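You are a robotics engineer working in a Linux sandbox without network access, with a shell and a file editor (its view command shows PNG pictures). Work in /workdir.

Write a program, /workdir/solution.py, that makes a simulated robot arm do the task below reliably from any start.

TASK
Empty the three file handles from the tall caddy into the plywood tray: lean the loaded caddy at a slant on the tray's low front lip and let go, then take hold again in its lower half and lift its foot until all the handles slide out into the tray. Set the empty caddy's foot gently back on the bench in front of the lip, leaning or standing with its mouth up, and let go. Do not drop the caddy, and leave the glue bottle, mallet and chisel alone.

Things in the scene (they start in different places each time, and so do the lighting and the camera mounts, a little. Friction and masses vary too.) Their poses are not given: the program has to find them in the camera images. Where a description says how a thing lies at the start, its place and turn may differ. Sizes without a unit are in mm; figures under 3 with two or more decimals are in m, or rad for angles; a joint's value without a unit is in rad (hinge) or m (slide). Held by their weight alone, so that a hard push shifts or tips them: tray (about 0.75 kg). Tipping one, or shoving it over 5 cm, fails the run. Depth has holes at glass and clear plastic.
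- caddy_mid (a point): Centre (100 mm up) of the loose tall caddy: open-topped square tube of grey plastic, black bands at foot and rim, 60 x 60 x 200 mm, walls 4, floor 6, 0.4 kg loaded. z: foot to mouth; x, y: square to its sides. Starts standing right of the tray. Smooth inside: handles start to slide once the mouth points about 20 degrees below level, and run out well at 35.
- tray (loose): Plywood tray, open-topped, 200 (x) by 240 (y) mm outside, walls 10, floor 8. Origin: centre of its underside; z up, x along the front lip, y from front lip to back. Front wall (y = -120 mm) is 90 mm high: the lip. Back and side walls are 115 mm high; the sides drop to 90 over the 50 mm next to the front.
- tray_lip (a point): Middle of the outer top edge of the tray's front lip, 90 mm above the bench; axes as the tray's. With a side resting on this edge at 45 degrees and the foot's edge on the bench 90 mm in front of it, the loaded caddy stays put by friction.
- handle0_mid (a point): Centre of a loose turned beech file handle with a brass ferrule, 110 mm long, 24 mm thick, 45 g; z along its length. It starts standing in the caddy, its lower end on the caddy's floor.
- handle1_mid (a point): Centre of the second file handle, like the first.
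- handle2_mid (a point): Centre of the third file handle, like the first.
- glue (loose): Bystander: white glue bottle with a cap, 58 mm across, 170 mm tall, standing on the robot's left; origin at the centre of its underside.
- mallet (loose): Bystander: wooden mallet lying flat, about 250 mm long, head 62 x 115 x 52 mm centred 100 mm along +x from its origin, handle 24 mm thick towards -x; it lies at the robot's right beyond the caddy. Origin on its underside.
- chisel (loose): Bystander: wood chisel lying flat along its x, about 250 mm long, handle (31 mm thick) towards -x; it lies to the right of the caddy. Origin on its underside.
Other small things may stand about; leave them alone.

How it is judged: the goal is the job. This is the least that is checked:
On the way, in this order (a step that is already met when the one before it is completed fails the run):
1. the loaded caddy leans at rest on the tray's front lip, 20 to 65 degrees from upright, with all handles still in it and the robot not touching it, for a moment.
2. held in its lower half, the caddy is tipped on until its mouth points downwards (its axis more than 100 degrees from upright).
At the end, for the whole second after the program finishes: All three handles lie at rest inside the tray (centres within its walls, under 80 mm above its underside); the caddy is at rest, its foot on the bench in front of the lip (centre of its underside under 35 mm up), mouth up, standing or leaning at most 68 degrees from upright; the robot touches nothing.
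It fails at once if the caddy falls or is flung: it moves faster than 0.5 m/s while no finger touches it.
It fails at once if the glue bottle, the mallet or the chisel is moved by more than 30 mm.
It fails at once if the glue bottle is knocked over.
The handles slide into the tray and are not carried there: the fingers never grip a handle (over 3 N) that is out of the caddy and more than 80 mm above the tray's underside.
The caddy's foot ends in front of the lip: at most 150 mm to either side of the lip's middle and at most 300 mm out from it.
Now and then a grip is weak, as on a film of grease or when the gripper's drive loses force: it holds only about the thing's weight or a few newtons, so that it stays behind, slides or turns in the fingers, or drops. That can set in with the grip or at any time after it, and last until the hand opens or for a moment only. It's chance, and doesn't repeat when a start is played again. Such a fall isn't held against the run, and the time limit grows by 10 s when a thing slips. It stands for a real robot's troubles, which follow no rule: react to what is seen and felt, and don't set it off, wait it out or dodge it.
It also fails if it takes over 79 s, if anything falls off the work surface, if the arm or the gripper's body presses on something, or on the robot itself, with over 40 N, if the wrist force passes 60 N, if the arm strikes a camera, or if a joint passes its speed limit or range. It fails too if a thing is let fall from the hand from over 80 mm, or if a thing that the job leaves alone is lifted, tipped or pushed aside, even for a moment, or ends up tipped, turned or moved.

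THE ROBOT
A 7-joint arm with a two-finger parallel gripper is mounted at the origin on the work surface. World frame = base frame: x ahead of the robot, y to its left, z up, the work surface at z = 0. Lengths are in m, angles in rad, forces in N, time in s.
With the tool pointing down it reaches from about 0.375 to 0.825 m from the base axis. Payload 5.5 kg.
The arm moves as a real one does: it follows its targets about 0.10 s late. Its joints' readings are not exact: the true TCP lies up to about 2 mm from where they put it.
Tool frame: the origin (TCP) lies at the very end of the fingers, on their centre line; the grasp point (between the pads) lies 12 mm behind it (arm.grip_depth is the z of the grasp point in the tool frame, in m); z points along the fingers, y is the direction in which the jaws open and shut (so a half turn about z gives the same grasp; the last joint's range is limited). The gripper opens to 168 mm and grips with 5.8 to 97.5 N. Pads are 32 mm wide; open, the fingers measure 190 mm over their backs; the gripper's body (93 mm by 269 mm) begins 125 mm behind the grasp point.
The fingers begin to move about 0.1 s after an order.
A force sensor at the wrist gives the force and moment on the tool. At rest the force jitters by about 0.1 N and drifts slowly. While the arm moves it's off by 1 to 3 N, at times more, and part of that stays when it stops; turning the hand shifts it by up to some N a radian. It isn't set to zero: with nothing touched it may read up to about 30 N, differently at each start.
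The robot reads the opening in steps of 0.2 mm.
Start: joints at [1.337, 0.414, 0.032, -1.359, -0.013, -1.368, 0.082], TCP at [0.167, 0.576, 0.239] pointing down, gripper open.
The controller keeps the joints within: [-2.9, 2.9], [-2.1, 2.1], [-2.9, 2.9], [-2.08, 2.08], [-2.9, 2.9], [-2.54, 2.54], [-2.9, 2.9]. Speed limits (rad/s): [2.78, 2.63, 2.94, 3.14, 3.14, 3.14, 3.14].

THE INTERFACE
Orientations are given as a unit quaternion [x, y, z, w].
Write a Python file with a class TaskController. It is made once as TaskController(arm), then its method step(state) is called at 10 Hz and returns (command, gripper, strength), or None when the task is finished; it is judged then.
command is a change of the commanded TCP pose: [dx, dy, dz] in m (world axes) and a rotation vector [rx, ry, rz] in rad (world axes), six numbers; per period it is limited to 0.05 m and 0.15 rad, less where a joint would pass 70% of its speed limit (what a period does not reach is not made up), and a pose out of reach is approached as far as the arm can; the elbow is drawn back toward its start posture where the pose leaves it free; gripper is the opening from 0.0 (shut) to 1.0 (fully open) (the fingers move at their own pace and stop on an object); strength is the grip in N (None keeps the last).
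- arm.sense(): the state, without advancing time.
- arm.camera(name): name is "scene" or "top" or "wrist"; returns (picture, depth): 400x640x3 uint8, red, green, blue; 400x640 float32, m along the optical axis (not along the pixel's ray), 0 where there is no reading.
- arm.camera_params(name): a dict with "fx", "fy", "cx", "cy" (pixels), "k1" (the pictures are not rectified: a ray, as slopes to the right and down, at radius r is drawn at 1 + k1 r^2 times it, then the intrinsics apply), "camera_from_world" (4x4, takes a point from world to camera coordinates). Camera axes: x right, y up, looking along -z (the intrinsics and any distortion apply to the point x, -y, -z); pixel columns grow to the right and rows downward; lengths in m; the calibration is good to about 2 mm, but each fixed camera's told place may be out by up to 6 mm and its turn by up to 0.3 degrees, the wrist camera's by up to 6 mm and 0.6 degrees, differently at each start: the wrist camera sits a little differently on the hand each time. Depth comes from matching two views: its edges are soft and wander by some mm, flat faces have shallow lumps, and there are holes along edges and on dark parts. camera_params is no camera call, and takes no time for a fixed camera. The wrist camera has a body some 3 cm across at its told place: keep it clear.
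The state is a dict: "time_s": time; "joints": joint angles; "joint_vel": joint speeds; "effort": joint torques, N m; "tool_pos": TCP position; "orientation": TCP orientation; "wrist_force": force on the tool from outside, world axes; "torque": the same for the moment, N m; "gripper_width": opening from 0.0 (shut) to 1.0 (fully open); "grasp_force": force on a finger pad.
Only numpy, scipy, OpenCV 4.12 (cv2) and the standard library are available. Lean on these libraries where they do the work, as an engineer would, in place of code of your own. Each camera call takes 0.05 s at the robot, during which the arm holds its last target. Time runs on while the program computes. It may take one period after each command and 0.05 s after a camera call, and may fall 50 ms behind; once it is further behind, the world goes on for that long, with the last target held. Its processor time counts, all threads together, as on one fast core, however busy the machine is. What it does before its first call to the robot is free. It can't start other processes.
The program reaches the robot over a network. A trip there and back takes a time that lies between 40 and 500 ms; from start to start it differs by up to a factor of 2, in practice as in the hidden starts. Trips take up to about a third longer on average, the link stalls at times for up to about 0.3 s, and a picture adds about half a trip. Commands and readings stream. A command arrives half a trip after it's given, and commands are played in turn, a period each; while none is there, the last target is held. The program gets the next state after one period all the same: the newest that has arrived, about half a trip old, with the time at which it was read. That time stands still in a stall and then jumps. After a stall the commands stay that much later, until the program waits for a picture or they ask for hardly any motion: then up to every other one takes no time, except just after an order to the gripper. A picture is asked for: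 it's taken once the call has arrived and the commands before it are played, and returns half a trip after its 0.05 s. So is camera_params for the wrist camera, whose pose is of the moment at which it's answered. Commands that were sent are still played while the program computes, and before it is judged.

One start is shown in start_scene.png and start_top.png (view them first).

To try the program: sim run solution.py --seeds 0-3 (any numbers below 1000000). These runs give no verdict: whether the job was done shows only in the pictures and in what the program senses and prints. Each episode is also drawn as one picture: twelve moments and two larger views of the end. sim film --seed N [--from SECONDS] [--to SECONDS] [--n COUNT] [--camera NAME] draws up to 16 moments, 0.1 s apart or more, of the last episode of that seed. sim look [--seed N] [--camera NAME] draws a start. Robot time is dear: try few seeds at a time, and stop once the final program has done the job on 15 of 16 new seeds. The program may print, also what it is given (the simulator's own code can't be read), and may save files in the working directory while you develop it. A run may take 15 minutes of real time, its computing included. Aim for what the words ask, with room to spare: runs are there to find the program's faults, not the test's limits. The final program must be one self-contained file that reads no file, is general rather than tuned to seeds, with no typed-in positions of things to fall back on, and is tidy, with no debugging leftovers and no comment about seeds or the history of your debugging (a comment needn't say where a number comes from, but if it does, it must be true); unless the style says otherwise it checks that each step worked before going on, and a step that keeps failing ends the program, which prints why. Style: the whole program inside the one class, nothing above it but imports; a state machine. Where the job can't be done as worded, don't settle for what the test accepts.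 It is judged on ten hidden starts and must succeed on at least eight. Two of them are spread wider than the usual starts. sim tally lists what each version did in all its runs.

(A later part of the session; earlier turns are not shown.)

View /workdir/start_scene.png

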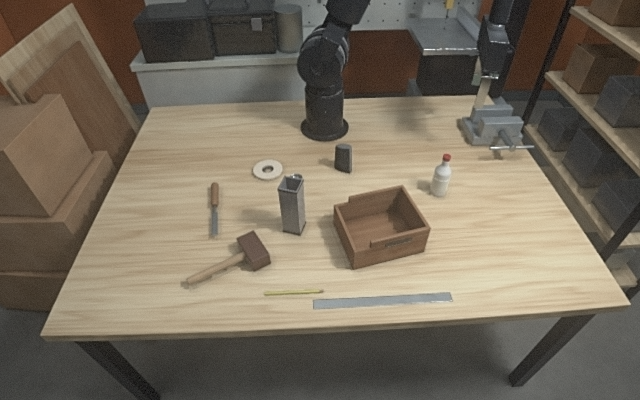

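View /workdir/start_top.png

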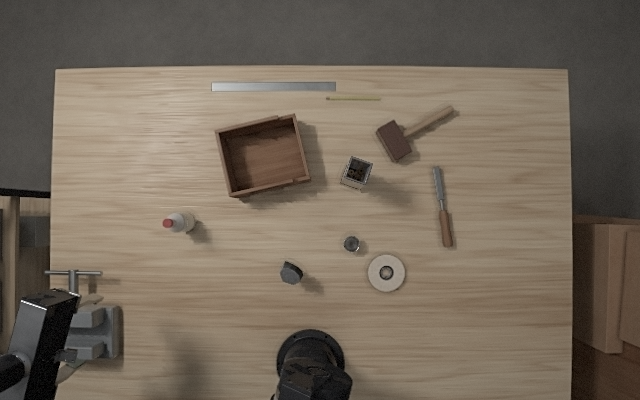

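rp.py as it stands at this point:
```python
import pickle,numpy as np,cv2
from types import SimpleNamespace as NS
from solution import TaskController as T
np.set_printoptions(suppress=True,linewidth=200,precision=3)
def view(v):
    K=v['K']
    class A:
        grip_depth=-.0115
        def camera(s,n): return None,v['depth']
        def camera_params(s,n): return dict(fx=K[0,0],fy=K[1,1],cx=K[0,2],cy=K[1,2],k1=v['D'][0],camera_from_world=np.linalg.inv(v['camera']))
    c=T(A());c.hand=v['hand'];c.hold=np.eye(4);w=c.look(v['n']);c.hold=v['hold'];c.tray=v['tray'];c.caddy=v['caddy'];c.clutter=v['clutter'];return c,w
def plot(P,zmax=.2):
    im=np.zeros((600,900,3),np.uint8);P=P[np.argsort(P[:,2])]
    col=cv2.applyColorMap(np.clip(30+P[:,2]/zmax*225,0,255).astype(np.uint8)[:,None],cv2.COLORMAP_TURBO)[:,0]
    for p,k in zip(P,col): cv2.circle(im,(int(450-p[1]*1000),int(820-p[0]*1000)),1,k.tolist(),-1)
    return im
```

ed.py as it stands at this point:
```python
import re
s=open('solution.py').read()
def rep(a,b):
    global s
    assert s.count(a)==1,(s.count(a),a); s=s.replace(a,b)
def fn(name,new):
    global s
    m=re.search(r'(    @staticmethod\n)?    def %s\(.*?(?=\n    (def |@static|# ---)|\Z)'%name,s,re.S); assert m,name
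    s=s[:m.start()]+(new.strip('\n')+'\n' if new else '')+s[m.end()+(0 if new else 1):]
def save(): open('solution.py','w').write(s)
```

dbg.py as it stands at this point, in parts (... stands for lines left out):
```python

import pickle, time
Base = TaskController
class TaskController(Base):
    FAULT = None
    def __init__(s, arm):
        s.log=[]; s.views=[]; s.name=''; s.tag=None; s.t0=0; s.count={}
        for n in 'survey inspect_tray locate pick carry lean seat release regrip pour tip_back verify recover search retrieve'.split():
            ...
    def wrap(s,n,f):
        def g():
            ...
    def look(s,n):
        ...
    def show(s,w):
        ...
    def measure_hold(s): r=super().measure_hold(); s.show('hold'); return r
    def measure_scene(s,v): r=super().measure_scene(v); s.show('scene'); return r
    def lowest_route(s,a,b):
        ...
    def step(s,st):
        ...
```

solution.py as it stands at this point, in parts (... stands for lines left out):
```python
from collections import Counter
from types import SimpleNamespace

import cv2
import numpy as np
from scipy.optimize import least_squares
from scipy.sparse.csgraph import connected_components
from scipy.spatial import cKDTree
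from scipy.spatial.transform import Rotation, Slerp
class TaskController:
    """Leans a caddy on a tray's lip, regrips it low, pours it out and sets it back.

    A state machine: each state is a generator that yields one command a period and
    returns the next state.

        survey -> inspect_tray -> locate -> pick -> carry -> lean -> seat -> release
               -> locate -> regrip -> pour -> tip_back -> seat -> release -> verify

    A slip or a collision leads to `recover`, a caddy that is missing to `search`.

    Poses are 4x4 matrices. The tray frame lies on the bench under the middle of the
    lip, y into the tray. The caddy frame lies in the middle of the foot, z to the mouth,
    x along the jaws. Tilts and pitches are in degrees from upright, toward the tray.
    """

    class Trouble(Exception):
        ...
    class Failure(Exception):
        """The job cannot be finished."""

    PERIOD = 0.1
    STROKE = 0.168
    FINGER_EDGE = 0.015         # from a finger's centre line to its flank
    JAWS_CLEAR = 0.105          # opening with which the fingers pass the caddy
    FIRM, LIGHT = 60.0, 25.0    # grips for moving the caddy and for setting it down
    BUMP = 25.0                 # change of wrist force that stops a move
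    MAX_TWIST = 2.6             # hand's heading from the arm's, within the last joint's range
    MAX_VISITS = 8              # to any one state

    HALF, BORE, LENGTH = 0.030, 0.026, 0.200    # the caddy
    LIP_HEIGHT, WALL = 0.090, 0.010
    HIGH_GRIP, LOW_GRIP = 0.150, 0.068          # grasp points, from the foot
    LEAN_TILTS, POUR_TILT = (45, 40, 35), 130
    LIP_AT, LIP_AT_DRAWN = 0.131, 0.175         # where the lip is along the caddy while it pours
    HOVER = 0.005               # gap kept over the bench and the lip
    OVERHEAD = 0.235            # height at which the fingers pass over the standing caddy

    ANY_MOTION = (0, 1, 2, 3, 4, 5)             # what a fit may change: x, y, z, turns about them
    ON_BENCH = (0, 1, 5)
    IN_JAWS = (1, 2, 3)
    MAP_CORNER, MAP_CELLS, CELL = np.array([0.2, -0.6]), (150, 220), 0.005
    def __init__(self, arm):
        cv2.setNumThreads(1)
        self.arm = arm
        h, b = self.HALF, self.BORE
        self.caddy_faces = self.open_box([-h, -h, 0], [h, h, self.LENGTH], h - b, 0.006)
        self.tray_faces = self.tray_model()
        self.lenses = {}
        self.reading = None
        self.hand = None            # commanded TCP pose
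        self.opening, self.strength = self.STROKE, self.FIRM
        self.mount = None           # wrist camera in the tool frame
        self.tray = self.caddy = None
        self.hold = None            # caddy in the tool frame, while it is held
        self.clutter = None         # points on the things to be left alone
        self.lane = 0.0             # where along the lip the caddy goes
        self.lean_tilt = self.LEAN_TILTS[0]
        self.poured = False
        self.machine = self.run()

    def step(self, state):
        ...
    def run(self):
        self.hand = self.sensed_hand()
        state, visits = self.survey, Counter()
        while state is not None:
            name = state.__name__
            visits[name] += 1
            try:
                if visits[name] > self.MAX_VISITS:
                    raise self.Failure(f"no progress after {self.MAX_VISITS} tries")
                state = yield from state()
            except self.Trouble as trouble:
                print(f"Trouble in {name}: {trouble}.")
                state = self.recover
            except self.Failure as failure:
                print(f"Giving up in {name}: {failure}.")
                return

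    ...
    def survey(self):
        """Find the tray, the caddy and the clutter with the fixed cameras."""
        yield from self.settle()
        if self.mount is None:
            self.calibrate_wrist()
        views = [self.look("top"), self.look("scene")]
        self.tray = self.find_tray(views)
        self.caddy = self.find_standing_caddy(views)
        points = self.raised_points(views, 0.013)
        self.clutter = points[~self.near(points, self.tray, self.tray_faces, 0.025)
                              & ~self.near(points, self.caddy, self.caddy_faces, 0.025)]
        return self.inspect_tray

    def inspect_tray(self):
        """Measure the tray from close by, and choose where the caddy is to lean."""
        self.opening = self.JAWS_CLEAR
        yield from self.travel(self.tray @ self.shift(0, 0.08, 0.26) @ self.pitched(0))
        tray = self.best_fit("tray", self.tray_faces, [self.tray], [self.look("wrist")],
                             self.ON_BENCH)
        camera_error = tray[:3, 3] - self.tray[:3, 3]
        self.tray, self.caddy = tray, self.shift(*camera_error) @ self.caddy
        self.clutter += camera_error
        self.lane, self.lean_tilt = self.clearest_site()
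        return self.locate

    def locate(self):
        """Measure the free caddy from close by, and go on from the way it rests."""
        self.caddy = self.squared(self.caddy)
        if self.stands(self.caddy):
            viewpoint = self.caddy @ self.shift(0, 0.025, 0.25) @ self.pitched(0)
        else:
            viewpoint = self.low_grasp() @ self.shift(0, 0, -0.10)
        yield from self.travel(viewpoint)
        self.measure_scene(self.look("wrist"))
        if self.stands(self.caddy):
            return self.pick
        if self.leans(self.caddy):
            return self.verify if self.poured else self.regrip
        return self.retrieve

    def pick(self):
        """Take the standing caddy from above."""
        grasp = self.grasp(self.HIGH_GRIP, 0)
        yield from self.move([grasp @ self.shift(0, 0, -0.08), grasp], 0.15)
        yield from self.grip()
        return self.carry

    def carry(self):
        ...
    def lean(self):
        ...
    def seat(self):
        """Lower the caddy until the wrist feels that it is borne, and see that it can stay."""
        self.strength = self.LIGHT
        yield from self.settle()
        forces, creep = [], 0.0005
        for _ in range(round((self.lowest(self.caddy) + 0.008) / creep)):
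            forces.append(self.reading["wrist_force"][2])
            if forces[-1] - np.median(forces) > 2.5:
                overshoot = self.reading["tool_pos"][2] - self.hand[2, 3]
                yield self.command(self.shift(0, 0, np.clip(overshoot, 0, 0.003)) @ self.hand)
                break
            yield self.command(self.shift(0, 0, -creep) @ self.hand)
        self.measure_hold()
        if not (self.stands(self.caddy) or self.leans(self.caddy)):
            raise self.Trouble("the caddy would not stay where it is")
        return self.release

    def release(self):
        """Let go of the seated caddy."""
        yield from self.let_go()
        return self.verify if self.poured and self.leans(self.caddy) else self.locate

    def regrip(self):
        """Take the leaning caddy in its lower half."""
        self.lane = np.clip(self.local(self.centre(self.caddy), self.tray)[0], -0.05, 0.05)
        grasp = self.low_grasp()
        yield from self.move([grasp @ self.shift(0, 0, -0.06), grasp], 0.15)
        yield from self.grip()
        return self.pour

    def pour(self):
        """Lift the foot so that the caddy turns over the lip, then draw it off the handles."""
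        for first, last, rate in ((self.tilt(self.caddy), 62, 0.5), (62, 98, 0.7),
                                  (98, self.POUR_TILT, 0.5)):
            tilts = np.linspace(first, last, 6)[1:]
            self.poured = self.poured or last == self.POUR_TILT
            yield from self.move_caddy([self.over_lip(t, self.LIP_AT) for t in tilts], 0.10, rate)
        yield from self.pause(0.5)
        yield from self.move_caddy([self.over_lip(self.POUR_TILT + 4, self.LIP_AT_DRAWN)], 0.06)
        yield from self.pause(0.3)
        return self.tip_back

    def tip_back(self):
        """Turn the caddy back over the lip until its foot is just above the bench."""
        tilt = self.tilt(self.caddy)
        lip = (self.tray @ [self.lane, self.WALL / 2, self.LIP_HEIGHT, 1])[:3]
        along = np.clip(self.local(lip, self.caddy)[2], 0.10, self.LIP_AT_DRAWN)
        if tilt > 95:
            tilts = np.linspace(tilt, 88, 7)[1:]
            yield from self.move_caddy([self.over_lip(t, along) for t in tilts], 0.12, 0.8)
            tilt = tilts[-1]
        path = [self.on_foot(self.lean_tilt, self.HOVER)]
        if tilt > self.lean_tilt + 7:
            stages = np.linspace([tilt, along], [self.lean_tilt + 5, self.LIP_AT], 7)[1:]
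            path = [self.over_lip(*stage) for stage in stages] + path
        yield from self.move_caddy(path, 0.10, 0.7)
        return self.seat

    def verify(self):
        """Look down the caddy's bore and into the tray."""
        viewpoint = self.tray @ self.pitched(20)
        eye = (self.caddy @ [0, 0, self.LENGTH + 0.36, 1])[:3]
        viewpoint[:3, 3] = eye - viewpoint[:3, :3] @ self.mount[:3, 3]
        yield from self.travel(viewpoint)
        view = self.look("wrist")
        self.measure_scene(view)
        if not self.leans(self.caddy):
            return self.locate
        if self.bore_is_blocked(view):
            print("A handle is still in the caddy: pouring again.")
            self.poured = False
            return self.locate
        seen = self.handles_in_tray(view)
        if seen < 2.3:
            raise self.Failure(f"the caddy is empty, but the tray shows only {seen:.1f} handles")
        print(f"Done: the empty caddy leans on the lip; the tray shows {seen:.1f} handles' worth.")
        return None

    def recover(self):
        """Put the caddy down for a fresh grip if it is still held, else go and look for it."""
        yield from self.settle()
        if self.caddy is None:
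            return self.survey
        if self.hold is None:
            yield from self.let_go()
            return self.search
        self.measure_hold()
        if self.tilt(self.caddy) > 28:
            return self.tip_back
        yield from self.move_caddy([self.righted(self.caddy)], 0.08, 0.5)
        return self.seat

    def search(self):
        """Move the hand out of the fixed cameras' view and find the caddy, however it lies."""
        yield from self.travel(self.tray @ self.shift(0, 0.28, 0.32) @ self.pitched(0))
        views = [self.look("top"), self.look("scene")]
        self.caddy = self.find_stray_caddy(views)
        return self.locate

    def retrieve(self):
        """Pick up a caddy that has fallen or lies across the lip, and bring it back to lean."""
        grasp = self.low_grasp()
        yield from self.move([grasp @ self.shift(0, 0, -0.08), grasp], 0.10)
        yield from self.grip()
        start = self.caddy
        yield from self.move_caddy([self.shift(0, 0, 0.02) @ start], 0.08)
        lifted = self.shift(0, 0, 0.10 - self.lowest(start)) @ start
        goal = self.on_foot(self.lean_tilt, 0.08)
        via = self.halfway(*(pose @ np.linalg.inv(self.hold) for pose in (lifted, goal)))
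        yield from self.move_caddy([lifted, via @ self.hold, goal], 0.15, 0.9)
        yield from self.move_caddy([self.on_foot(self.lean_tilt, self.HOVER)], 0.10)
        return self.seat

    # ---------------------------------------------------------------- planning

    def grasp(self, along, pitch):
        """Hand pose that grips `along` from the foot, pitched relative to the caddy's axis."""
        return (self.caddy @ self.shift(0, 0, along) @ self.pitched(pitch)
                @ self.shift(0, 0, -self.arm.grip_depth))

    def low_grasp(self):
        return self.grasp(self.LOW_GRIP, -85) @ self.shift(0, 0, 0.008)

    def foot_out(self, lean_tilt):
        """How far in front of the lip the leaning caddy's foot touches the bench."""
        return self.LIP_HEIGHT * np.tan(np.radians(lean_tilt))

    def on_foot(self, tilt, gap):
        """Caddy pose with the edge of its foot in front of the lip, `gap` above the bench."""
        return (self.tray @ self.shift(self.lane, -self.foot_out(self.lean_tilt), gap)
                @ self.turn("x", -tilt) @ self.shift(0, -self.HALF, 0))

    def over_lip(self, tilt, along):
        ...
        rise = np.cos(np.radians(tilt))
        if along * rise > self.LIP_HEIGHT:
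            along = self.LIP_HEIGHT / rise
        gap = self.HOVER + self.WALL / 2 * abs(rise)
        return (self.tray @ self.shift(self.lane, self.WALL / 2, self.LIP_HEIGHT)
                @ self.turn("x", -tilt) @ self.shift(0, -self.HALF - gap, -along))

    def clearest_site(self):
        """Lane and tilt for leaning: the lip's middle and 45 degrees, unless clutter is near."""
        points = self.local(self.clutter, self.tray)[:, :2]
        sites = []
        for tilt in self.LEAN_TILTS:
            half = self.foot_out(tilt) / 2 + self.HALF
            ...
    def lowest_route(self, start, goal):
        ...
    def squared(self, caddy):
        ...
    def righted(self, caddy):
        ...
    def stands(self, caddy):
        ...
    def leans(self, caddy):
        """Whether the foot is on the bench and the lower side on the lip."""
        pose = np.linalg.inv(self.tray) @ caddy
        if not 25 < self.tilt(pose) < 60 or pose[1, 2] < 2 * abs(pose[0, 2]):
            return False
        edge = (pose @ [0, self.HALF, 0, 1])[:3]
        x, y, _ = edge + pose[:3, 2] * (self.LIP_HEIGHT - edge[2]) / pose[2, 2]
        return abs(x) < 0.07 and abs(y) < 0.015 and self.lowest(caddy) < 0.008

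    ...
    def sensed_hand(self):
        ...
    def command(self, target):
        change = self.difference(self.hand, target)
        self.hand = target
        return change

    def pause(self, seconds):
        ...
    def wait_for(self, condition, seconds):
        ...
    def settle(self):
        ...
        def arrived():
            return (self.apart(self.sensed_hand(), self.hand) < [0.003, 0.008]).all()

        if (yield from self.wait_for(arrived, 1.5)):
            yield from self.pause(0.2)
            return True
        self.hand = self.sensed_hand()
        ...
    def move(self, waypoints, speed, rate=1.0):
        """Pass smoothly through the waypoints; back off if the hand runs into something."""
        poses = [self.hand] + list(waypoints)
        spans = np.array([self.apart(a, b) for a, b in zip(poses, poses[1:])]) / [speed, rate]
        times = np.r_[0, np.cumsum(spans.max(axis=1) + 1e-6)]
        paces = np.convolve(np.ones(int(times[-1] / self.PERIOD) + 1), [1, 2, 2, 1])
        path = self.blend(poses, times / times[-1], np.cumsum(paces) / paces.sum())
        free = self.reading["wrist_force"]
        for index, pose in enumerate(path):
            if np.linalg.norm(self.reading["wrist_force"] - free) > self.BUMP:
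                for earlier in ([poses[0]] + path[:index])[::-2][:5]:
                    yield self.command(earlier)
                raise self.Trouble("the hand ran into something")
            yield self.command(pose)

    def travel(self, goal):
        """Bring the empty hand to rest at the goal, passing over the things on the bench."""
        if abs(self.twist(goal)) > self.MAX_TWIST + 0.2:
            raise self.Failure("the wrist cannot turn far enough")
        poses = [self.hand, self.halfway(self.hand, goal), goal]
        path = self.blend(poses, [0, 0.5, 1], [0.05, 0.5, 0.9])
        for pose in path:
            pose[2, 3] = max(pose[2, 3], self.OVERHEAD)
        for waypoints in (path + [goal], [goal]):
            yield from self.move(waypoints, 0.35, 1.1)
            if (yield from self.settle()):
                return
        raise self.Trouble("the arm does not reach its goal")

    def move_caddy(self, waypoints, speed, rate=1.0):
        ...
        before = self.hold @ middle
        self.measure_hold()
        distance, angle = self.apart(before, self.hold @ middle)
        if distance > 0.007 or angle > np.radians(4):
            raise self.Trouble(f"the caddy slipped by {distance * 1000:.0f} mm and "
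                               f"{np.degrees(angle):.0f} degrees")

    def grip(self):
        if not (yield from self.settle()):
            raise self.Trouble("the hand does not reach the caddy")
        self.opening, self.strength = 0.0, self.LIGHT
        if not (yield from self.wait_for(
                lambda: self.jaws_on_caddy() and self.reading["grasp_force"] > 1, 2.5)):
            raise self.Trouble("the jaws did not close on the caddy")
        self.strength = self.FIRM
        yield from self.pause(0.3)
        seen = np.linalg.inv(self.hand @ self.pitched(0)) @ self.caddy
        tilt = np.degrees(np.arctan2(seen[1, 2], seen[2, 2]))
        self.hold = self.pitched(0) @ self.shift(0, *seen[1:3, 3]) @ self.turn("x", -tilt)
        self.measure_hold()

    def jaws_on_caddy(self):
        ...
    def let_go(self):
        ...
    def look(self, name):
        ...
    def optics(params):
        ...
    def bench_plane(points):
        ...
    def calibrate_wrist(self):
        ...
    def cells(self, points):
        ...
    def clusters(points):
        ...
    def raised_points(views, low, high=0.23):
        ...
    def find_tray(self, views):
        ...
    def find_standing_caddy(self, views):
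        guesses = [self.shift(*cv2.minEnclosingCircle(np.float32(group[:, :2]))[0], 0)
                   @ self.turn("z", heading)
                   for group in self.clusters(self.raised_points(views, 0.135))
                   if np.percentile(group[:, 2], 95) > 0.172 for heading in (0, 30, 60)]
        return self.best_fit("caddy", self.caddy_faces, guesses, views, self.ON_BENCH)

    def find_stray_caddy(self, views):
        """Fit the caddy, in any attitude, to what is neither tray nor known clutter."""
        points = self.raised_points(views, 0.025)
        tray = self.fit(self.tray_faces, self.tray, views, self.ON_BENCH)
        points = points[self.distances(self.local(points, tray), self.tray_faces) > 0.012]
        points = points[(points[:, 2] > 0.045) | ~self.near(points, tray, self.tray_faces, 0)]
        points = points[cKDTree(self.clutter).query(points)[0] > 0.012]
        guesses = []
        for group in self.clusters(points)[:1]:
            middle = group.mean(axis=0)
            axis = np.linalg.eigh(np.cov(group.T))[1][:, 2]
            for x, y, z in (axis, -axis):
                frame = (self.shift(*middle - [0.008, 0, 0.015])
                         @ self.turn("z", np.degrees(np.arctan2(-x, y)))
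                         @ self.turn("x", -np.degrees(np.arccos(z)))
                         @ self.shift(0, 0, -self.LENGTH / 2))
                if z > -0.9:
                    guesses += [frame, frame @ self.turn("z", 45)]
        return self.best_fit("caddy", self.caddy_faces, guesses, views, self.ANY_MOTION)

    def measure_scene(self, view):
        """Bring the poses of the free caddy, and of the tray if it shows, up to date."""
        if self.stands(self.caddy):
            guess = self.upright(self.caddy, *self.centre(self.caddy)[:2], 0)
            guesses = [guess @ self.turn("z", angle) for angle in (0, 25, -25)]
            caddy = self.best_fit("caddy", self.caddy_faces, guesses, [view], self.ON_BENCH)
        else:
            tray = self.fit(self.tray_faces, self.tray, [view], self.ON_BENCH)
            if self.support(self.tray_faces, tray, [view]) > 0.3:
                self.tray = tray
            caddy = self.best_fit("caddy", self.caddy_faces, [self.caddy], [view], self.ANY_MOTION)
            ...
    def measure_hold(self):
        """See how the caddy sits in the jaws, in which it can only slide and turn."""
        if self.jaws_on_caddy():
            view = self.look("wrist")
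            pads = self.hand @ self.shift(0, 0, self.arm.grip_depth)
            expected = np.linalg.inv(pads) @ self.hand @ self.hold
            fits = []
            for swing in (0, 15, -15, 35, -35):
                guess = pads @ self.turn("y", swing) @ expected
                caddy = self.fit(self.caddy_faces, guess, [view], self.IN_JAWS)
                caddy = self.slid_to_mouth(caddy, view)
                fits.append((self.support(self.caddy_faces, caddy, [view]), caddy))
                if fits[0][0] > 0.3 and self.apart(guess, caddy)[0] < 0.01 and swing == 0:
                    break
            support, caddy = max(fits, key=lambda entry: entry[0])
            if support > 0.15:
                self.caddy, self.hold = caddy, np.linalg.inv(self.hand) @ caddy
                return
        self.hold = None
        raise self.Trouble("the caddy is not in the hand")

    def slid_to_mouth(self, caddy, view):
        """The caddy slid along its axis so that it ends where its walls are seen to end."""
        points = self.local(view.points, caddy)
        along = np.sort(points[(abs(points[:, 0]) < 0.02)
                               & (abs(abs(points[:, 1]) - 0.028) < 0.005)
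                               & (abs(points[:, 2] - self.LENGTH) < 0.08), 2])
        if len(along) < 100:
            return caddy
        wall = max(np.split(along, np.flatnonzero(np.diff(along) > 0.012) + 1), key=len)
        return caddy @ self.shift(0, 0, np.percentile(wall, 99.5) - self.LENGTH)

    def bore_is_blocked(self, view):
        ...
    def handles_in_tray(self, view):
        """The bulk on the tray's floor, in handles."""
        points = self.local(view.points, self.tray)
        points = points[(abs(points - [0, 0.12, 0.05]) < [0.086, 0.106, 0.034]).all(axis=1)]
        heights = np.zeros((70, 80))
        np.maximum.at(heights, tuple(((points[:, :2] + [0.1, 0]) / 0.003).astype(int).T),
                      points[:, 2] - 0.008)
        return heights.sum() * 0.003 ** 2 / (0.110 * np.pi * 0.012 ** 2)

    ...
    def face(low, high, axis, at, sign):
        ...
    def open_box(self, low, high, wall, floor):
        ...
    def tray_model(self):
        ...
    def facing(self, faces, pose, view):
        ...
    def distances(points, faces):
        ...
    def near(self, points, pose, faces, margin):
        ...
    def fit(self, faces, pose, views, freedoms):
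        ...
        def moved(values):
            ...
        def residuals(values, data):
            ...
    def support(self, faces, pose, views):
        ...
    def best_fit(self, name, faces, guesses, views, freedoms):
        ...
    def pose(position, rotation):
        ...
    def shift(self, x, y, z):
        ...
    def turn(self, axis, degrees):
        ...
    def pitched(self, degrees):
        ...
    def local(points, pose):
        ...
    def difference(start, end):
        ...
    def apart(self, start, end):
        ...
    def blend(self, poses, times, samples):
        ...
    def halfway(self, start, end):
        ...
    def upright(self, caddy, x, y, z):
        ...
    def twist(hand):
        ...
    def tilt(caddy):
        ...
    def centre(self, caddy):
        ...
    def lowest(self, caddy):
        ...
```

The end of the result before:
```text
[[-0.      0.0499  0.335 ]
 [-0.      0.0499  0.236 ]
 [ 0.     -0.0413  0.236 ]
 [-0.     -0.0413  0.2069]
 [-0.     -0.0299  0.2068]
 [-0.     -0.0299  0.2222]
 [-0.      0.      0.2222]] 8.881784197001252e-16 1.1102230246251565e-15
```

```bash
cd /workdir; cat > k2.py <<'E'
from rp import *
from scipy.spatial.transform import Rotation as R
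import itertools
c=T(NS(grip_depth=-.0115))
O=np.array([[0,.0499,.335],[0,.0499,.236],[0,-.0413,.236],[0,-.0413,.2069],[0,-.0299,.2068],[0,-.0299,.2222],[0,0,.2222]]);sg=np.array([1,1,1,-1,1,-1,1])
q0=np.array([1.337,0.414,0.032,-1.359,-0.013,-1.368,0.082]);lim=np.array([2.9,2.1,2.9,2.08,2.9,2.54,2.9])
def fk(q):
    M=np.eye(3);x=np.zeros(3);ax=[];ps=[]
    for i in range(7):
        a=np.eye(3)[2-i%2]*sg[i];ax.append(M@a);ps.append(x);M=M@cv2.Rodrigues(a*q[i])[0];x=x+M@O[i]
    P=np.eye(4);P[:3,:3]=M*[-1,-1,1];P[:3,3]=x
    return P,np.vstack([np.cross(ax,x-np.array(ps)).T,np.array(ax).T])
def go(q,G):
    for P in c.blend([fk(q)[0],G],[0,1],np.linspace(0,1.3,30)):
        for _ in range(2):
            F,J=fk(q);Ji=J.T@np.linalg.inv(J@J.T+1e-4*np.eye(6));q=np.clip(q+Ji@c.difference(F,P)+.02*(np.eye(7)-Ji@J)@(q0-q),-lim,lim)
    return q,c.apart(fk(q)[0],G)[0]
for x,y,a in itertools.product((.42,.66),(-.02,.16),(-28,28)):
    c.tray=c.shift(x,y,0)@c.turn('z',a);q=q0;out=[]
    def g(p,s,ph): c.caddy=p;return c.grasp(s,ph)
    for n,G in [('tray',c.tray@c.shift(0,.08,.26)@c.pitched(0)),('lean',g(c.on_foot(45,0),.15,0)),('low',g(c.on_foot(45,0),.068,-85)@c.shift(0,0,-.1)),('pour',g(c.over_lip(134,.16),.068,-85)),('p75',g(c.over_lip(134,.16),.068,-75)),('ver',c.tray@c.shift(0,.11,.23)@c.pitched(24)),('park',c.tray@c.shift(0,.28,.32)@c.pitched(0))]:
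        q,e=go(q,G);out.append('%s j4 %.2f j7 %.1f d%.2f e%.0f'%(n,q[3],q[6],np.linalg.norm(G[:3,3]-.444*G[:3,2]-[0,0,.335]),e*1e3))
    print(x,y,a,' | '.join(out))
E
python3 k2.py
```

```text
0.42 -0.02 -28 tray j4 -1.60 j7 -1.0 d0.59 e0 | lean j4 -1.58 j7 -0.6 d0.62 e0 | low j4 -1.87 j7 -2.5 d0.46 e0 | pour j4 -1.59 j7 -0.6 d0.62 e0 | p75 j4 -1.53 j7 -0.5 d0.64 e0 | ver j4 -1.40 j7 -0.6 d0.68 e0 | park j4 -1.16 j7 -0.7 d0.73 e0
0.42 -0.02 28 tray j4 -1.76 j7 -1.8 d0.53 e0 | lean j4 -2.08 j7 -0.8 d0.38 e110 | low j4 -1.17 j7 -2.6 d0.73 e0 | pour j4 -2.08 j7 -0.8 d0.39 e109 | p75 j4 -2.08 j7 -0.6 d0.39 e102 | ver j4 -1.99 j7 -1.1 d0.48 e0 | park j4 -1.70 j7 -1.2 d0.56 e0
0.42 0.16 -28 tray j4 -1.50 j7 -0.6 d0.63 e0 | lean j4 -1.29 j7 -0.4 d0.71 e0 | low j4 -2.08 j7 -2.3 d0.33 e42 | pour j4 -1.28 j7 -0.4 d0.71 e0 | p75 j4 -1.19 j7 -0.4 d0.74 e0 | ver j4 -1.11 j7 -0.4 d0.76 e0 | park j4 -0.86 j7 -0.4 d0.81 e0
0.42 0.16 28 tray j4 -1.67 j7 -1.5 d0.58 e0 | lean j4 -1.95 j7 -0.6 d0.52 e0 | low j4 -1.42 j7 -2.4 d0.66 e0 | pour j4 -1.96 j7 -0.6 d0.52 e0 | p75 j4 -1.93 j7 -0.5 d0.53 e0 | ver j4 -1.73 j7 -0.9 d0.59 e0 | park j4 -1.47 j7 -1.0 d0.66 e0
0.66 -0.02 -28 tray j4 -0.92 j7 -1.0 d0.79 e0 | lean j4 -0.69 j7 -0.8 d0.84 e0 | low j4 -1.51 j7 -2.0 d0.62 e0 | pour j4 -0.69 j7 -0.8 d0.84 e0 | p75 j4 -0.52 j7 -0.8 d0.87 e0 | ver j4 -0.31 j7 -0.8 d0.88 e0 | park j4 -1.01 j7 -0.2 d0.93 e67
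0.66 -0.02 28 tray j4 -1.21 j7 -1.9 d0.73 e0 | lean j4 -1.74 j7 -1.0 d0.58 e0 | low j4 -1.01 j7 -1.5 d0.94 e75 | pour j4 -1.98 j7 -0.8 d0.59 e0 | p75 j4 -1.84 j7 -0.7 d0.58 e0 | ver j4 -1.55 j7 -1.4 d0.65 e0 | park j4 -1.26 j7 -1.6 d0.72 e0
0.66 0.16 -28 tray j4 -0.78 j7 -0.7 d0.82 e0 | lean j4 -0.34 j7 -0.7 d0.91 e11 | low j4 1.62 j7 -1.8 d0.53 e20 | pour j4 -0.60 j7 -0.6 d0.91 e15 | p75 j4 -0.02 j7 -1.0 d0.94 e66 | ver j4 -0.13 j7 -0.8 d0.95 e89 | park j4 0.25 j7 -0.4 d0.99 e99
0.66 0.16 28 tray j4 -1.10 j7 -1.6 d0.76 e0 | lean j4 -1.46 j7 -1.0 d0.68 e0 | low j4 -0.36 j7 -2.0 d0.88 e0 | pour j4 -1.45 j7 -1.0 d0.68 e0 | p75 j4 -1.45 j7 -0.9 d0.68 e0 | ver j4 -1.26 j7 -1.2 d0.73 e0 | park j4 -0.98 j7 -1.3 d0.79 e0
```

```bash
cd /workdir; grep -c "def inspect_tray" solution.py; grep -c "def swing" solution.py; cat > e2.py <<'E'
from ed import *
rep("import Counter","import Counter, deque")
rep("-> seat -> release -> verify\n\n    A slip or a collision leads to `recover`, a caddy that is missing to `search`.",
"-> seat -> release -> locate -> verify\n\n    A slip or a collision leads to `recover`. A caddy that has gone missing is found by\n    `search` and put back on the lip by `retrieve`.")
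rep("    MAX_VISITS","""    SHOULDER, WRIST = 0.335, 0.444  # height of the shoulder; from the wrist's centre to the TCP
    REACH = (0.50, 0.84)        # comfortable distances from the shoulder to the wrist
    MAX_VISITS""")
rep("60.0, 25.0 ","60.0, 30.0 ")
rep("    LEAN_TILTS, POUR_TILT = (45, 40, 35), 130\n","""    LOW_PITCHES = (-80, -90, -100)              # of the hand to the caddy in the low grasp
    LEAN_TILTS, POUR_TILT = (41, 37, 33), 130
    EMPTY_TILT = 32             # steeper: empty, the caddy's weight lies higher and it skids sooner
""")
rep("        self.opening, self.strength = self.STROKE","        self.home = None\n        self.trail = deque(maxlen=15)   # the latest commanded positions\n        self.opening, self.strength = self.STROKE")
rep("        self.lean_tilt = self.LEAN_TILTS[0]\n","        self.lean_tilt, self.low_pitch = self.LEAN_TILTS[0], self.LOW_PITCHES[0]\n")
rep("        self.hand = self.sensed_hand()\n        state, visits","        self.hand = self.home = self.sensed_hand()\n        state, visits")
rep("self.lane, self.lean_tilt = self.clearest_site()","self.choose_site()")
rep("self.low_grasp() @ self.shift(0, 0, -0.10)","self.low_grasp(self.caddy) @ self.shift(0, 0, -0.08)")
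rep("self.grasp(self.HIGH_GRIP, 0)","self.grasp(self.caddy, self.HIGH_GRIP, 0)")
rep("""        yield from self.settle()
        forces,""","""        if not (yield from self.settle()):
            raise self.Trouble("the arm does not reach the place")
        forces,""")
rep("return self.verify if self.poured and self.leans(self.caddy) else self.locate","return self.locate")
rep("""        grasp = self.low_grasp()
        yield from self.move([grasp @ self.shift(0, 0, -0.06), grasp], 0.15)""","""        grasp = self.low_grasp(self.caddy)
        yield from self.move([grasp @ self.shift(0, 0, -0.06), grasp], 0.15)""")
fn('pour','''
    def pour(self):
        """Lift the foot so that the caddy turns over the lip, then draw it off the handles."""
        yield from self.swing(56, self.LIP_AT - 0.008, 0.5)
        yield from self.swing(98, self.LIP_AT, 0.7)
        self.poured = True
        yield from self.swing(self.POUR_TILT, self.LIP_AT, 0.5)
        yield from self.pause(0.8)
        yield from self.swing(self.POUR_TILT + 3, self.LIP_AT_DRAWN, 0.5)
        yield from self.pause(0.6)
        return self.tip_back
''')
fn('tip_back','''
    def tip_back(self):
        """Turn the caddy back over the lip until its foot is just above the bench."""
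        if self.poured:
            self.lean_tilt = self.EMPTY_TILT
        if self.tilt(self.caddy) > 95:
            yield from self.swing(88, min(self.lip_point()[2], self.LIP_AT_DRAWN), 0.8)
        if self.tilt(self.caddy) > self.lean_tilt + 14:
            along = np.hypot(self.LIP_HEIGHT, self.foot_out()) + 0.005
            yield from self.swing(self.lean_tilt + 10, along, 0.7)
        yield from self.move_caddy([self.on_foot(self.lean_tilt, self.HOVER)], 0.06, 0.4)
        return self.seat
''')
fn('verify','''
    def verify(self):
        """Look down the leaning caddy's bore and into the tray."""
        viewpoints = []
        for distance, pitch in product((0.34, 0.31, 0.28), (-18, -8)):
            viewpoint = self.caddy @ self.shift(0, 0, self.LENGTH + distance) @ self.pitched(pitch)
            viewpoints.append(viewpoint @ self.shift(*-self.mount[:3, 3]))
        yield from self.travel(min(viewpoints, key=self.strain))
        view = self.look("wrist")
        if self.bore_is_blocked(view):
            print("A handle is still in the caddy: pouring again.")
            self.poured = False
            return self.locate
        seen = self.handles_in_tray(view)
        if seen < 2.5:
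            raise self.Failure(f"the caddy is empty, but the tray shows only {seen:.1f} handles")
        print(f"Done: the empty caddy leans on the lip; the tray shows {seen:.1f} handles' worth.")
        return None
''')
rep("from types","from itertools import product\nfrom types")
fn('recover','''
    def recover(self):
        """Put the caddy down for a fresh grip if it is still held, else go and look for it."""
        yield from self.settle()
        if self.caddy is None:
            return self.survey
        if self.hold is None:
            yield from self.let_go()
            return self.search
        self.measure_hold()
        tilt = self.tilt(self.caddy)
        across, below, along = self.lip_point()
        square = self.caddy[:3, 0] @ self.tray[:3, 0] > 0.95
        if tilt > 26 and square and abs(across) < 0.04 and below > 0.02 and along < self.LENGTH:
            return self.tip_back
        if tilt < 45:
            yield from self.move_caddy([self.righted(self.caddy)], 0.08, 0.5)
            return self.seat
        floor = 0.008 if self.near(self.centre(self.caddy)[None], self.tray, self.tray_faces, 0)[0] else 0
        flat = (self.upright(self.caddy, *self.centre(self.caddy)[:2], floor + self.HALF + 0.003)
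                @ self.turn("x", -90) @ self.shift(0, 0, -self.LENGTH / 2))
        hold, self.hold = self.hold, None
        yield from self.move([flat @ np.linalg.inv(hold)], 0.05, 0.4)
        return self.recover
''')
rep("yield from self.travel(self.tray @ self.shift(0, 0.28, 0.32) @ self.pitched(0))","yield from self.travel(self.home)")
fn('retrieve','''
    def retrieve(self):
        """Pick up a caddy that has fallen or lies across the lip, and bring it back to lean."""
        grasp = self.low_grasp(self.caddy)
        yield from self.move([grasp @ self.shift(0, 0, -0.06), grasp], 0.08)
        yield from self.grip()
        start = self.caddy
        yield from self.move_caddy([self.shift(0, 0, 0.02) @ start], 0.08)
        lifted = self.shift(0, 0, 0.125 - self.lowest(start)) @ start
        goal = self.on_foot(self.lean_tilt, 0.11)
        via = self.halfway(*(pose @ np.linalg.inv(self.hold) for pose in (lifted, goal)))
        yield from self.move_caddy([lifted, via @ self.hold, goal], 0.15, 0.9)
        yield from self.move_caddy([self.on_foot(self.lean_tilt, self.HOVER)], 0.10)
        return self.seat
''')
fn('grasp','''
    def grasp(self, caddy, along, pitch):
        """Hand pose that grips `along` from the foot, pitched relative to the caddy's axis."""
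        return (caddy @ self.shift(0, 0, along) @ self.pitched(pitch)
                @ self.shift(0, 0, -self.arm.grip_depth))
''')
fn('low_grasp','''
    def low_grasp(self, caddy):
        return self.grasp(caddy, self.LOW_GRIP, self.low_pitch) @ self.shift(0, 0, 0.008)
''')
rep("def foot_out(self, lean_tilt)","def foot_out(self)");rep("np.radians(lean_tilt)","np.radians(self.lean_tilt)");rep("self.foot_out(self.lean_tilt)","self.foot_out()")
fn('clearest_site','''
    def lip_point(self):
        """The top of the lip, in the caddy's frame."""
        return self.local((self.tray @ [self.lane, self.WALL / 2, self.LIP_HEIGHT, 1])[:3], self.caddy)

    def strain(self, hand):
        """How far a hand pose lies outside the arm's comfortable reach."""
        distance = np.linalg.norm(hand[:3, 3] - self.WRIST * hand[:3, 2] - [0, 0, self.SHOULDER])
        return abs(distance - np.clip(distance, *self.REACH))

    def choose_site(self):
        """Take the lip's middle and the first tilt and pitch, unless clutter or reach object."""
        clutter = self.clutter[::2]
        on_bench = self.local(clutter, self.tray)[:, :2]
        sites = []
        for site in product(np.linspace(-0.048, 0.048, 7), self.LEAN_TILTS, self.LOW_PITCHES):
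            self.lane, self.lean_tilt, self.low_pitch = site
            hands = [self.low_grasp(self.on_foot(self.EMPTY_TILT, 0)),
                     self.low_grasp(self.over_lip(self.POUR_TILT, self.LIP_AT)),
                     self.grasp(self.on_foot(self.lean_tilt, 0), self.HIGH_GRIP, 0)]
            half = self.foot_out() / 2 + self.HALF
            from_caddy = abs(on_bench - [self.lane, -half]) - [self.HALF, half]
            from_body = abs(self.local(clutter, hands[0]) - [0, 0, -0.3]) - [0.047, 0.135, 0.163]
            room = min(gaps.max(axis=1).min(initial=0.03) for gaps in (from_caddy, from_body))
            merit = (room - 0.6 * sum(map(self.strain, hands)) - 0.3 * abs(self.lane)
                     + 0.0005 * (self.lean_tilt + self.low_pitch))
            if room > 0:
                sites.append((merit, site))
        if not sites:
            raise self.Failure("there is no room for the caddy in front of the lip")
        self.lane, self.lean_tilt, self.low_pitch = max(sites)[1]
''')
rep("not 25 < self.tilt(pose)","not 24 < self.tilt(pose)")
rep("        self.hand = target\n","        self.hand = target\n        self.trail.append(target[:3, 3])\n")
rep('''        free = self.reading["wrist_force"]
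        for index, pose in enumerate(path):
''','''        if max(abs(self.twist(pose)) for pose in path) > self.MAX_TWIST + 0.2:
            raise self.Failure("the wrist cannot turn far enough")
        free = self.reading["wrist_force"]
        self.trail.append(self.reading["tool_pos"])
        for index, pose in enumerate(path):
            if np.linalg.norm(self.trail - self.reading["tool_pos"], axis=1).min() > 0.04:
                raise self.Trouble("the arm does not follow")
''')
rep('''        if abs(self.twist(goal)) > self.MAX_TWIST + 0.2:
            raise self.Failure("the wrist cannot turn far enough")
''','')
rep('''        for waypoints in (path + [goal], [goal]):
            yield from self.move(waypoints, 0.35, 1.1)
            if (yield from self.settle()):
                return
''','''        for waypoints in (path + [goal], [goal]):
            yield from self.move(waypoints, 0.35, 1.1)
            yield from self.settle()
            if (self.apart(self.hand, goal) < [0.02, 0.08]).all():
                return
''')
rep('''    def grip(self):''','''    def swing(self, tilt, along, rate):
        """Turn the held caddy over the lip to a tilt, ending with the lip `along` from the foot."""
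        now = self.tilt(self.caddy), self.lip_point()[2]
        stages = np.linspace(now, (tilt, along), 7)[1:]
        yield from self.move_caddy([self.over_lip(*stage) for stage in stages], 0.08, rate)

    def grip(self):''')
rep('''            for swing in (0, 15, -15, 35, -35):
                guess = pads @ self.turn("y", swing) @ expected''','''            for angle in (0, 15, -15, 35, -35):
                guess = pads @ self.turn("y", angle) @ expected''')
rep("if fits[0][0] > 0.3 and self.apart(guess, caddy)[0] < 0.01 and swing == 0:","if angle == 0 and fits[0][0] > 0.28 and self.apart(guess, caddy)[0] < 0.01:")
rep("(abs(abs(points[:, 1]) - 0.028) < 0.005)","(abs(points[:, 1] + 0.029) < 0.0045)")
rep("where its walls are seen to end","where its upper wall is seen to end")
rep("""        return heights.sum() * 0.003 ** 2 / (0.110 * np.pi * 0.012 ** 2)""","""        return heights.sum() * 0.003 ** 2 / self.HANDLE_BULK""")
rep("    LIP_HEIGHT, WALL","    HANDLE_BULK = 41e-6                         # volume that one handle shows from above\n    LIP_HEIGHT, WALL")
fn('find_stray_caddy','''
    def find_stray_caddy(self, views):
        """Fit the caddy, in any attitude, to what is neither tray nor known clutter.

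        Its ends look alike from afar, so the mouth is the one that agrees with its last pose.
        """
        points = self.raised_points(views, 0.025)
        tray = self.fit(self.tray_faces, self.tray, views, self.ON_BENCH)
        points = points[self.distances(self.local(points, tray), self.tray_faces) > 0.012]
        points = points[(points[:, 2] > 0.045) | ~self.near(points, tray, self.tray_faces, 0)]
        points = points[cKDTree(self.clutter).query(points)[0] > 0.012]
        guesses = []
        for group in self.clusters(points)[:1]:
            middle = group.mean(axis=0) - [0, 0, self.HALF / 2]
            axis = np.linalg.eigh(np.cov(group.T))[1][:, 2]
            mouthward = self.caddy[:3, 2] + (middle - self.caddy[:3, 3]) / self.LENGTH
            x, y, z = axis * np.sign(axis @ mouthward)
            frame = (self.shift(*middle) @ self.turn("z", np.degrees(np.arctan2(-x, y)))
                     @ self.turn("x", -np.degrees(np.arccos(z)))
                     @ self.shift(0, 0, -self.LENGTH / 2))
            guesses = [frame @ self.turn("z", roll) for roll in (0, 30, 60)]
        caddy = self.best_fit("caddy", self.caddy_faces, guesses, views, self.ANY_MOTION)
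        if self.apart(tray, self.tray)[0] > 0.012:
            self.tray = tray
        return self.upright(caddy, *self.centre(caddy)[:2], 0) if self.tilt(caddy) < 10 else caddy
''')
save()
E
python3 e2.py; sed -i "s/lane %.3f'%(\(.*\),s.lane)/lane %.3f %d %d'%(\1,s.lane,s.lean_tilt,s.low_pitch)/; s/^import pickle, time/import pickle, time\nnp.set_printoptions(suppress=True)/" dbg.py; cat solution.py dbg.py > dev.py && sim run dev.py --seeds 5-8
```

```text
1
0
seed 5: ran (41.87 s, 0.37 s of it while the program computed)
  peaks (forces smoothed over 0.04 s; joint_speed as a share of its limit): {'wrist_N': 11.45, 'joint_speed': 0.48}
  printed:
    0.0 survey
    tag 8b9d0a40
    0.1 inspect_tray
    3.7 locate
        scene foot [ -58.  -312.9   -0. ] tilt 0.0 yaw -45.5 low -0.0 sup 0.50 cpu 0.04 tray [582.6  98.1] -7.7 sup 0.13 lane 0.000 41 -80
    5.8 pick
        hold foot [ -58.2 -313.1  -17.1] tilt 0.0 yaw -45.5 low -17.1 sup 0.41 cpu 0.08 tcp [  0.3 155.6] pitch 0.0
    8.3 carry
        lift 0.016
        hold foot [ -58.  -313.    -1.1] tilt 0.1 yaw -45.5 low -1.2 sup 0.42 cpu 0.02 tcp [  0.3 155.6] pitch 0.1
        hold foot [   0.  -108.2   16.1] tilt 0.0 yaw 0.0 low 16.0 sup 0.40 cpu 0.02 tcp [  0.4 155.6] pitch 0.1
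    11.4 lean
        hold foot [   0.  -107.1   12.4] tilt 14.5 yaw 0.0 low 4.9 sup 0.44 cpu 0.02 tcp [  0.3 155.7] pitch 0.2
        hold foot [   0.  -104.4   19.7] tilt 29.1 yaw 0.0 low 5.1 sup 0.44 cpu 0.02 tcp [  0.3 155.6] pitch 0.2
        hold foot [  -0.  -101.    23.7] tilt 39.8 yaw 0.0 low 4.5 sup 0.40 cpu 0.02 tcp [  0.2 155.8] pitch 0.4
    14.4 seat
        hold foot [  -0.  -100.4   17.1] tilt 39.8 yaw 0.0 low -2.1 sup 0.39 cpu 0.02 tcp [  0.2 155.1] pitch 0.4
    16.7 release
    17.3 locate
        scene foot [  2.4 -90.3  15.9] tilt 35.7 yaw 0.6 low -2.1 sup 0.44 cpu 0.04 tray [585.3  98.1] -7.8 sup 0.55 lane 0.000 41 -80
    19.8 regrip
        hold foot [  2.4 -90.3  16.7] tilt 35.7 yaw 0.6 low -1.2 sup 0.35 cpu 0.01 tcp [19.7 63.9] pitch -80.0
    22.0 pour
        hold foot [   0.6 -117.7   52.7] tilt 56.0 yaw 0.0 low 27.9 sup 0.35 cpu 0.01 tcp [19.6 63.5] pitch -80.0
        hold foot [   0.6 -120.3  143.6] tilt 98.0 yaw 0.0 low 86.0 sup 0.33 cpu 0.01 tcp [19.6 64.1] pitch -80.0
        hold foot [  0.6 -70.2 203.5] tilt 130.3 yaw 0.0 low 51.3 sup 0.35 cpu 0.01 tcp [19.6 63.7] pitch -80.3
        hold foot [  0.6 -96.8 237.5] tilt 133.0 yaw 0.0 low 79.1 sup 0.35 cpu 0.01 tcp [19.6 63.8] pitch -80.3
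    29.3 tip_back
        hold foot [   0.6 -171.2  119.1] tilt 88.0 yaw 0.0 low 89.1 sup 0.35 cpu 0.01 tcp [19.7 63.8] pitch -80.3
        hold foot [  0.6 -98.3  33.1] tilt 41.9 yaw 0.0 low 13.0 sup 0.35 cpu 0.01 tcp [19.7 64.1] pitch -80.3
        hold foot [  0.6 -81.8  20.9] tilt 32.0 yaw 0.0 low 5.0 sup 0.35 cpu 0.01 tcp [19.7 64.2] pitch -80.3
    33.5 seat
        hold foot [  0.6 -81.7  14.5] tilt 32.0 yaw 0.0 low -1.4 sup 0.35 cpu 0.01 tcp [19.7 64.1] pitch -80.3
    35.6 release
    36.2 locate
        scene foot [ -2.1 -82.9  14.1] tilt 32.0 yaw -0.3 low -1.8 sup 0.42 cpu 0.03 tray [586.   98.6] -7.7 sup 0.45 lane 0.001 32 -80
    38.0 verify
    Done: the empty caddy leans on the lip; the tray shows 3.8 handles' worth.
seed 6: ran (40.31 s, 0.39 s of it while the program computed)
  peaks (forces smoothed over 0.04 s; joint_speed as a share of its limit): {'wrist_N': 10.82, 'joint_speed': 0.57}
  printed:
    0.0 survey
    tag 25f8c0a0
    0.1 inspect_tray
    3.5 locate
        scene foot [  51.6 -187.    -0. ] tilt 0.0 yaw 38.3 low -0.0 sup 0.48 cpu 0.03 tray [479.1  83.9] -4.2 sup 0.53 lane 0.000 41 -80
    5.5 pick
        hold foot [  51.9 -187.4   -0.8] tilt 0.0 yaw 38.3 low -0.8 sup 0.50 cpu 0.01 tcp [  0.4 139.3] pitch 0.0
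    8.0 carry
        lift 0.016
        hold foot [  51.9 -187.4   15. ] tilt 0.0 yaw 38.3 low 15.0 sup 0.51 cpu 0.01 tcp [  0.5 139.5] pitch -0.0
        hold foot [  -0.  -108.2   16.3] tilt 0.1 yaw -0.0 low 16.2 sup 0.52 cpu 0.01 tcp [  0.5 139.2] pitch 0.0
    10.1 lean
        hold foot [   0.  -107.2   12.4] tilt 14.5 yaw -0.0 low 4.8 sup 0.56 cpu 0.01 tcp [  0.5 139.4] pitch 0.1
        hold foot [   0.  -104.6   19.3] tilt 29.1 yaw -0.0 low 4.7 sup 0.55 cpu 0.01 tcp [  0.4 139.7] pitch 0.0
        hold foot [  -0.  -100.9   24.3] tilt 39.9 yaw -0.0 low 5.1 sup 0.51 cpu 0.01 tcp [  0.4 139.4] pitch 0.1
    13.2 seat
        hold foot [  -0.  -101.1   18.7] tilt 40.0 yaw -0.0 low -0.6 sup 0.48 cpu 0.01 tcp [  0.4 139.5] pitch 0.0
    15.2 release
    15.8 locate
        scene foot [   1.  -100.5   17.4] tilt 40.2 yaw 0.5 low -2.5 sup 0.41 cpu 0.04 tray [481.1  82.6] -4.2 sup 0.59 lane 0.000 41 -80
    18.3 regrip
        hold foot [   1.  -100.1   17.8] tilt 40.2 yaw 0.5 low -2.2 sup 0.34 cpu 0.01 tcp [19.1 64.1] pitch -80.0
    20.5 pour
        hold foot [  -1.1 -118.1   52.6] tilt 56.0 yaw 0.0 low 27.7 sup 0.32 cpu 0.01 tcp [19.1 64.1] pitch -80.0
        hold foot [  -1.1 -120.2  143.8] tilt 98.1 yaw -0.0 low 85.9 sup 0.34 cpu 0.01 tcp [19.1 64.5] pitch -80.1
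        hold foot [ -1.1 -69.8 203.7] tilt 130.7 yaw 0.0 low 50.5 sup 0.34 cpu 0.01 tcp [19.1 64.1] pitch -80.9
        hold foot [ -1.1 -97.  237.8] tilt 133.1 yaw 0.0 low 79.2 sup 0.34 cpu 0.01 tcp [19.1 64.5] pitch -81.0
    27.7 tip_back
        hold foot [  -1.1 -171.1  119. ] tilt 88.0 yaw 0.0 low 89.0 sup 0.33 cpu 0.01 tcp [19.1 64.5] pitch -80.9
        hold foot [ -1.1 -98.1  33.3] tilt 42.0 yaw 0.0 low 13.2 sup 0.35 cpu 0.01 tcp [19.1 64.5] pitch -80.9
        hold foot [ -1.1 -81.9  20.6] tilt 32.0 yaw 0.0 low 4.7 sup 0.35 cpu 0.01 tcp [19.1 64.9] pitch -80.9
    31.9 seat
        hold foot [ -1.1 -81.6  14.4] tilt 31.8 yaw 0.0 low -1.4 sup 0.35 cpu 0.01 tcp [19.2 64.5] pitch -80.7
    34.1 release
    34.7 locate
        scene foot [ -0.4 -82.5  13.9] tilt 31.7 yaw -0.2 low -1.9 sup 0.41 cpu 0.02 tray [481.3  83.4] -4.4 sup 0.51 lane -0.001 32 -80
    36.4 verify
    Done: the empty caddy leans on the lip; the tray shows 4.0 handles' worth.
seed 7: ran (40.92 s, 0.33 s of it while the program computed)
  peaks (forces smoothed over 0.04 s; joint_speed as a share of its limit): {'wrist_N': 16.68, 'joint_speed': 0.46}
  printed:
    0.0 survey
    tag 94451350
    0.2 inspect_tray
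    3.7 locate
        scene foot [-151.5 -175.     0. ] tilt 0.0 yaw -42.9 low 0.0 sup 0.46 cpu 0.04 tray [601.7  60.1] -9.2 sup 0.15 lane 0.000 41 -80
    5.5 pick
        hold foot [-151.9 -175.5   -6.3] tilt 0.1 yaw -42.9 low -6.3 sup 0.46 cpu 0.01 tcp [  0.8 144.8] pitch 0.1
    8.0 carry
        lift 0.016
        hold foot [-151.4 -175.    10.2] tilt 0.3 yaw -42.9 low 10.0 sup 0.48 cpu 0.01 tcp [  0.7 144.3] pitch 0.3
        hold foot [  -0.  -108.1   15.8] tilt 0.1 yaw -0.0 low 15.8 sup 0.49 cpu 0.02 tcp [  0.8 144.5] pitch 0.4
    10.7 lean
        hold foot [   0.  -107.8   12.7] tilt 14.8 yaw 0.0 low 5.1 sup 0.47 cpu 0.02 tcp [  0.7 144.4] pitch 0.1
        hold foot [   0.  -104.2   19.4] tilt 29.0 yaw -0.0 low 4.9 sup 0.51 cpu 0.02 tcp [  0.7 144.5] pitch 0.3
        hold foot [  -0.  -101.2   24.1] tilt 40.0 yaw 0.0 low 4.8 sup 0.43 cpu 0.02 tcp [  0.7 144.6] pitch 0.3
    13.6 seat
        hold foot [  -0.  -101.5   16.6] tilt 40.1 yaw 0.0 low -2.7 sup 0.43 cpu 0.02 tcp [  0.6 144.7] pitch 0.1
    16.0 release
    16.6 locate
        scene foot [  4.8 -98.4  17. ] tilt 39.3 yaw 1.0 low -2.7 sup 0.42 cpu 0.03 tray [603.2  60. ] -9.3 sup 0.55 lane 0.000 41 -80
    19.1 regrip
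        hold foot [  4.8 -98.2  18.1] tilt 39.4 yaw 1.0 low -1.6 sup 0.34 cpu 0.01 tcp [19.7 63.7] pitch -80.1
    21.3 pour
        hold foot [   1.9 -119.9   51.6] tilt 56.5 yaw 0.0 low 26.5 sup 0.34 cpu 0.01 tcp [19.3 65.9] pitch -80.6
        hold foot [   1.9 -119.7  143.5] tilt 98.0 yaw 0.0 low 85.9 sup 0.34 cpu 0.01 tcp [19.3 65.9] pitch -80.6
        hold foot [  1.9 -70.4 203.4] tilt 130.2 yaw 0.0 low 51.5 sup 0.35 cpu 0.01 tcp [19.3 65.6] pitch -80.7
        hold foot [  1.9 -97.1 237.7] tilt 133.0 yaw 0.0 low 79.4 sup 0.34 cpu 0.02 tcp [19.3 66. ] pitch -80.7
    28.4 tip_back
        hold foot [   1.9 -171.2  118.9] tilt 87.9 yaw 0.0 low 88.9 sup 0.34 cpu 0.02 tcp [19.3 66. ] pitch -80.7
        hold foot [  1.9 -98.1  33.4] tilt 42.0 yaw 0.0 low 13.3 sup 0.34 cpu 0.01 tcp [19.3 66. ] pitch -80.7
        hold foot [  1.9 -81.7  21. ] tilt 32.0 yaw 0.0 low 5.1 sup 0.34 cpu 0.01 tcp [19.4 65.9] pitch -80.7
    32.6 seat
        hold foot [  1.9 -81.7  14.2] tilt 32.1 yaw 0.0 low -1.7 sup 0.34 cpu 0.01 tcp [19.4 65.9] pitch -80.7
    34.8 release
    35.4 locate
        scene foot [  4.1 -82.8  13.7] tilt 31.9 yaw 0.0 low -2.4 sup 0.42 cpu 0.03 tray [603.3  61.2] -9.4 sup 0.44 lane 0.002 32 -80
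    37.1 verify
    Done: the empty caddy leans on the lip; the tray shows 3.9 handles' worth.
seed 8: ran (40.46 s, 0.25 s of it while the program computed)
  peaks (forces smoothed over 0.04 s; joint_speed as a share of its limit): {'wrist_N': 9.05, 'joint_speed': 0.58}
  printed:
    0.0 survey
    tag c977fb00
    0.1 inspect_tray
    3.2 locate
        scene foot [  57.6 -327.5    0. ] tilt 0.0 yaw 26.9 low 0.0 sup 0.45 cpu 0.04 tray [433.1 142.3] 9.6 sup 0.03 lane 0.000 41 -80
    5.4 pick
        hold foot [  58.1 -328.4   -1.2] tilt 0.0 yaw 26.9 low -1.2 sup 0.52 cpu 0.02 tcp [  1.  139.7] pitch -0.0
    7.8 carry
        lift 0.016
        hold foot [  58.2 -328.8   13.8] tilt 0.2 yaw 26.9 low 13.7 sup 0.51 cpu 0.02 tcp [  1.  140.7] pitch -0.2
        hold foot [   0.  -107.9   16.2] tilt 0.1 yaw -0.0 low 16.2 sup 0.52 cpu 0.01 tcp [  0.9 140.5] pitch -0.1
    11.0 lean
        hold foot [  -0.  -107.4   12.5] tilt 14.5 yaw -0.0 low 4.9 sup 0.53 cpu 0.01 tcp [  0.9 140.6] pitch -0.1
        hold foot [   0.  -104.4   19.4] tilt 29.1 yaw 0.0 low 4.9 sup 0.53 cpu 0.01 tcp [  0.9 140.7] pitch -0.1
        hold foot [   0.  -101.2   24.3] tilt 40.0 yaw 0.0 low 5.0 sup 0.47 cpu 0.01 tcp [  0.8 140.6] pitch -0.1
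    14.0 seat
        hold foot [   0. -101.   20.] tilt 40.1 yaw 0.0 low 0.7 sup 0.45 cpu 0.01 tcp [  0.9 140.3] pitch -0.1
    15.8 release
    16.4 locate
        scene foot [  -0.4 -100.5   18. ] tilt 40.3 yaw 0.2 low -1.6 sup 0.42 cpu 0.04 tray [435.6 141.2] 9.6 sup 0.60 lane 0.000 41 -80
    18.9 regrip
        hold foot [  -0.4 -101.    17.7] tilt 40.4 yaw 0.2 low -1.9 sup 0.34 cpu 0.01 tcp [19.3 65.2] pitch -80.2
    21.1 pour
        hold foot [  -1.3 -119.8   51.6] tilt 56.4 yaw -0.0 low 26.6 sup 0.35 cpu 0.01 tcp [18.9 67.3] pitch -80.6
        hold foot [  -1.3 -119.8  143.6] tilt 98.0 yaw -0.0 low 86.0 sup 0.35 cpu 0.01 tcp [18.9 67.3] pitch -80.6
        hold foot [ -1.3 -70.4 203.5] tilt 130.2 yaw -0.0 low 51.4 sup 0.35 cpu 0.01 tcp [18.9 67.1] pitch -80.9
        hold foot [ -1.3 -96.9 237.3] tilt 133.0 yaw -0.0 low 79.1 sup 0.34 cpu 0.01 tcp [18.9 67.1] pitch -80.8
    28.1 tip_back
        hold foot [  -1.3 -171.4  119.1] tilt 88.0 yaw -0.0 low 89.1 sup 0.35 cpu 0.01 tcp [18.9 67.5] pitch -80.8
        hold foot [ -1.3 -98.1  33.3] tilt 42.0 yaw -0.0 low 13.3 sup 0.35 cpu 0.01 tcp [18.9 67.4] pitch -80.8
        hold foot [ -1.3 -81.7  21. ] tilt 32.0 yaw -0.0 low 5.1 sup 0.35 cpu 0.01 tcp [18.9 67.3] pitch -80.8
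    32.3 seat
        hold foot [ -1.3 -81.5  15.2] tilt 31.9 yaw -0.0 low -0.7 sup 0.35 cpu 0.01 tcp [18.9 67.2] pitch -80.7
    34.3 release
    34.9 locate
        scene foot [ -0.8 -82.5  14.5] tilt 31.9 yaw 0.5 low -1.8 sup 0.41 cpu 0.03 tray [435.1 142.5] 9.5 sup 0.44 lane -0.001 32 -80
    36.6 verify
    Done: the empty caddy leans on the lip; the tray shows 4.1 handles' worth.
seed 5 drawn, picture: /workdir/pics/film_16_5.png
seed 6 drawn, picture: /workdir/pics/film_16_6.png
seed 7 drawn, picture: /workdir/pics/film_16_7.png
seed 8 drawn, picture: /workdir/pics/film_16_8.png
4 run
```

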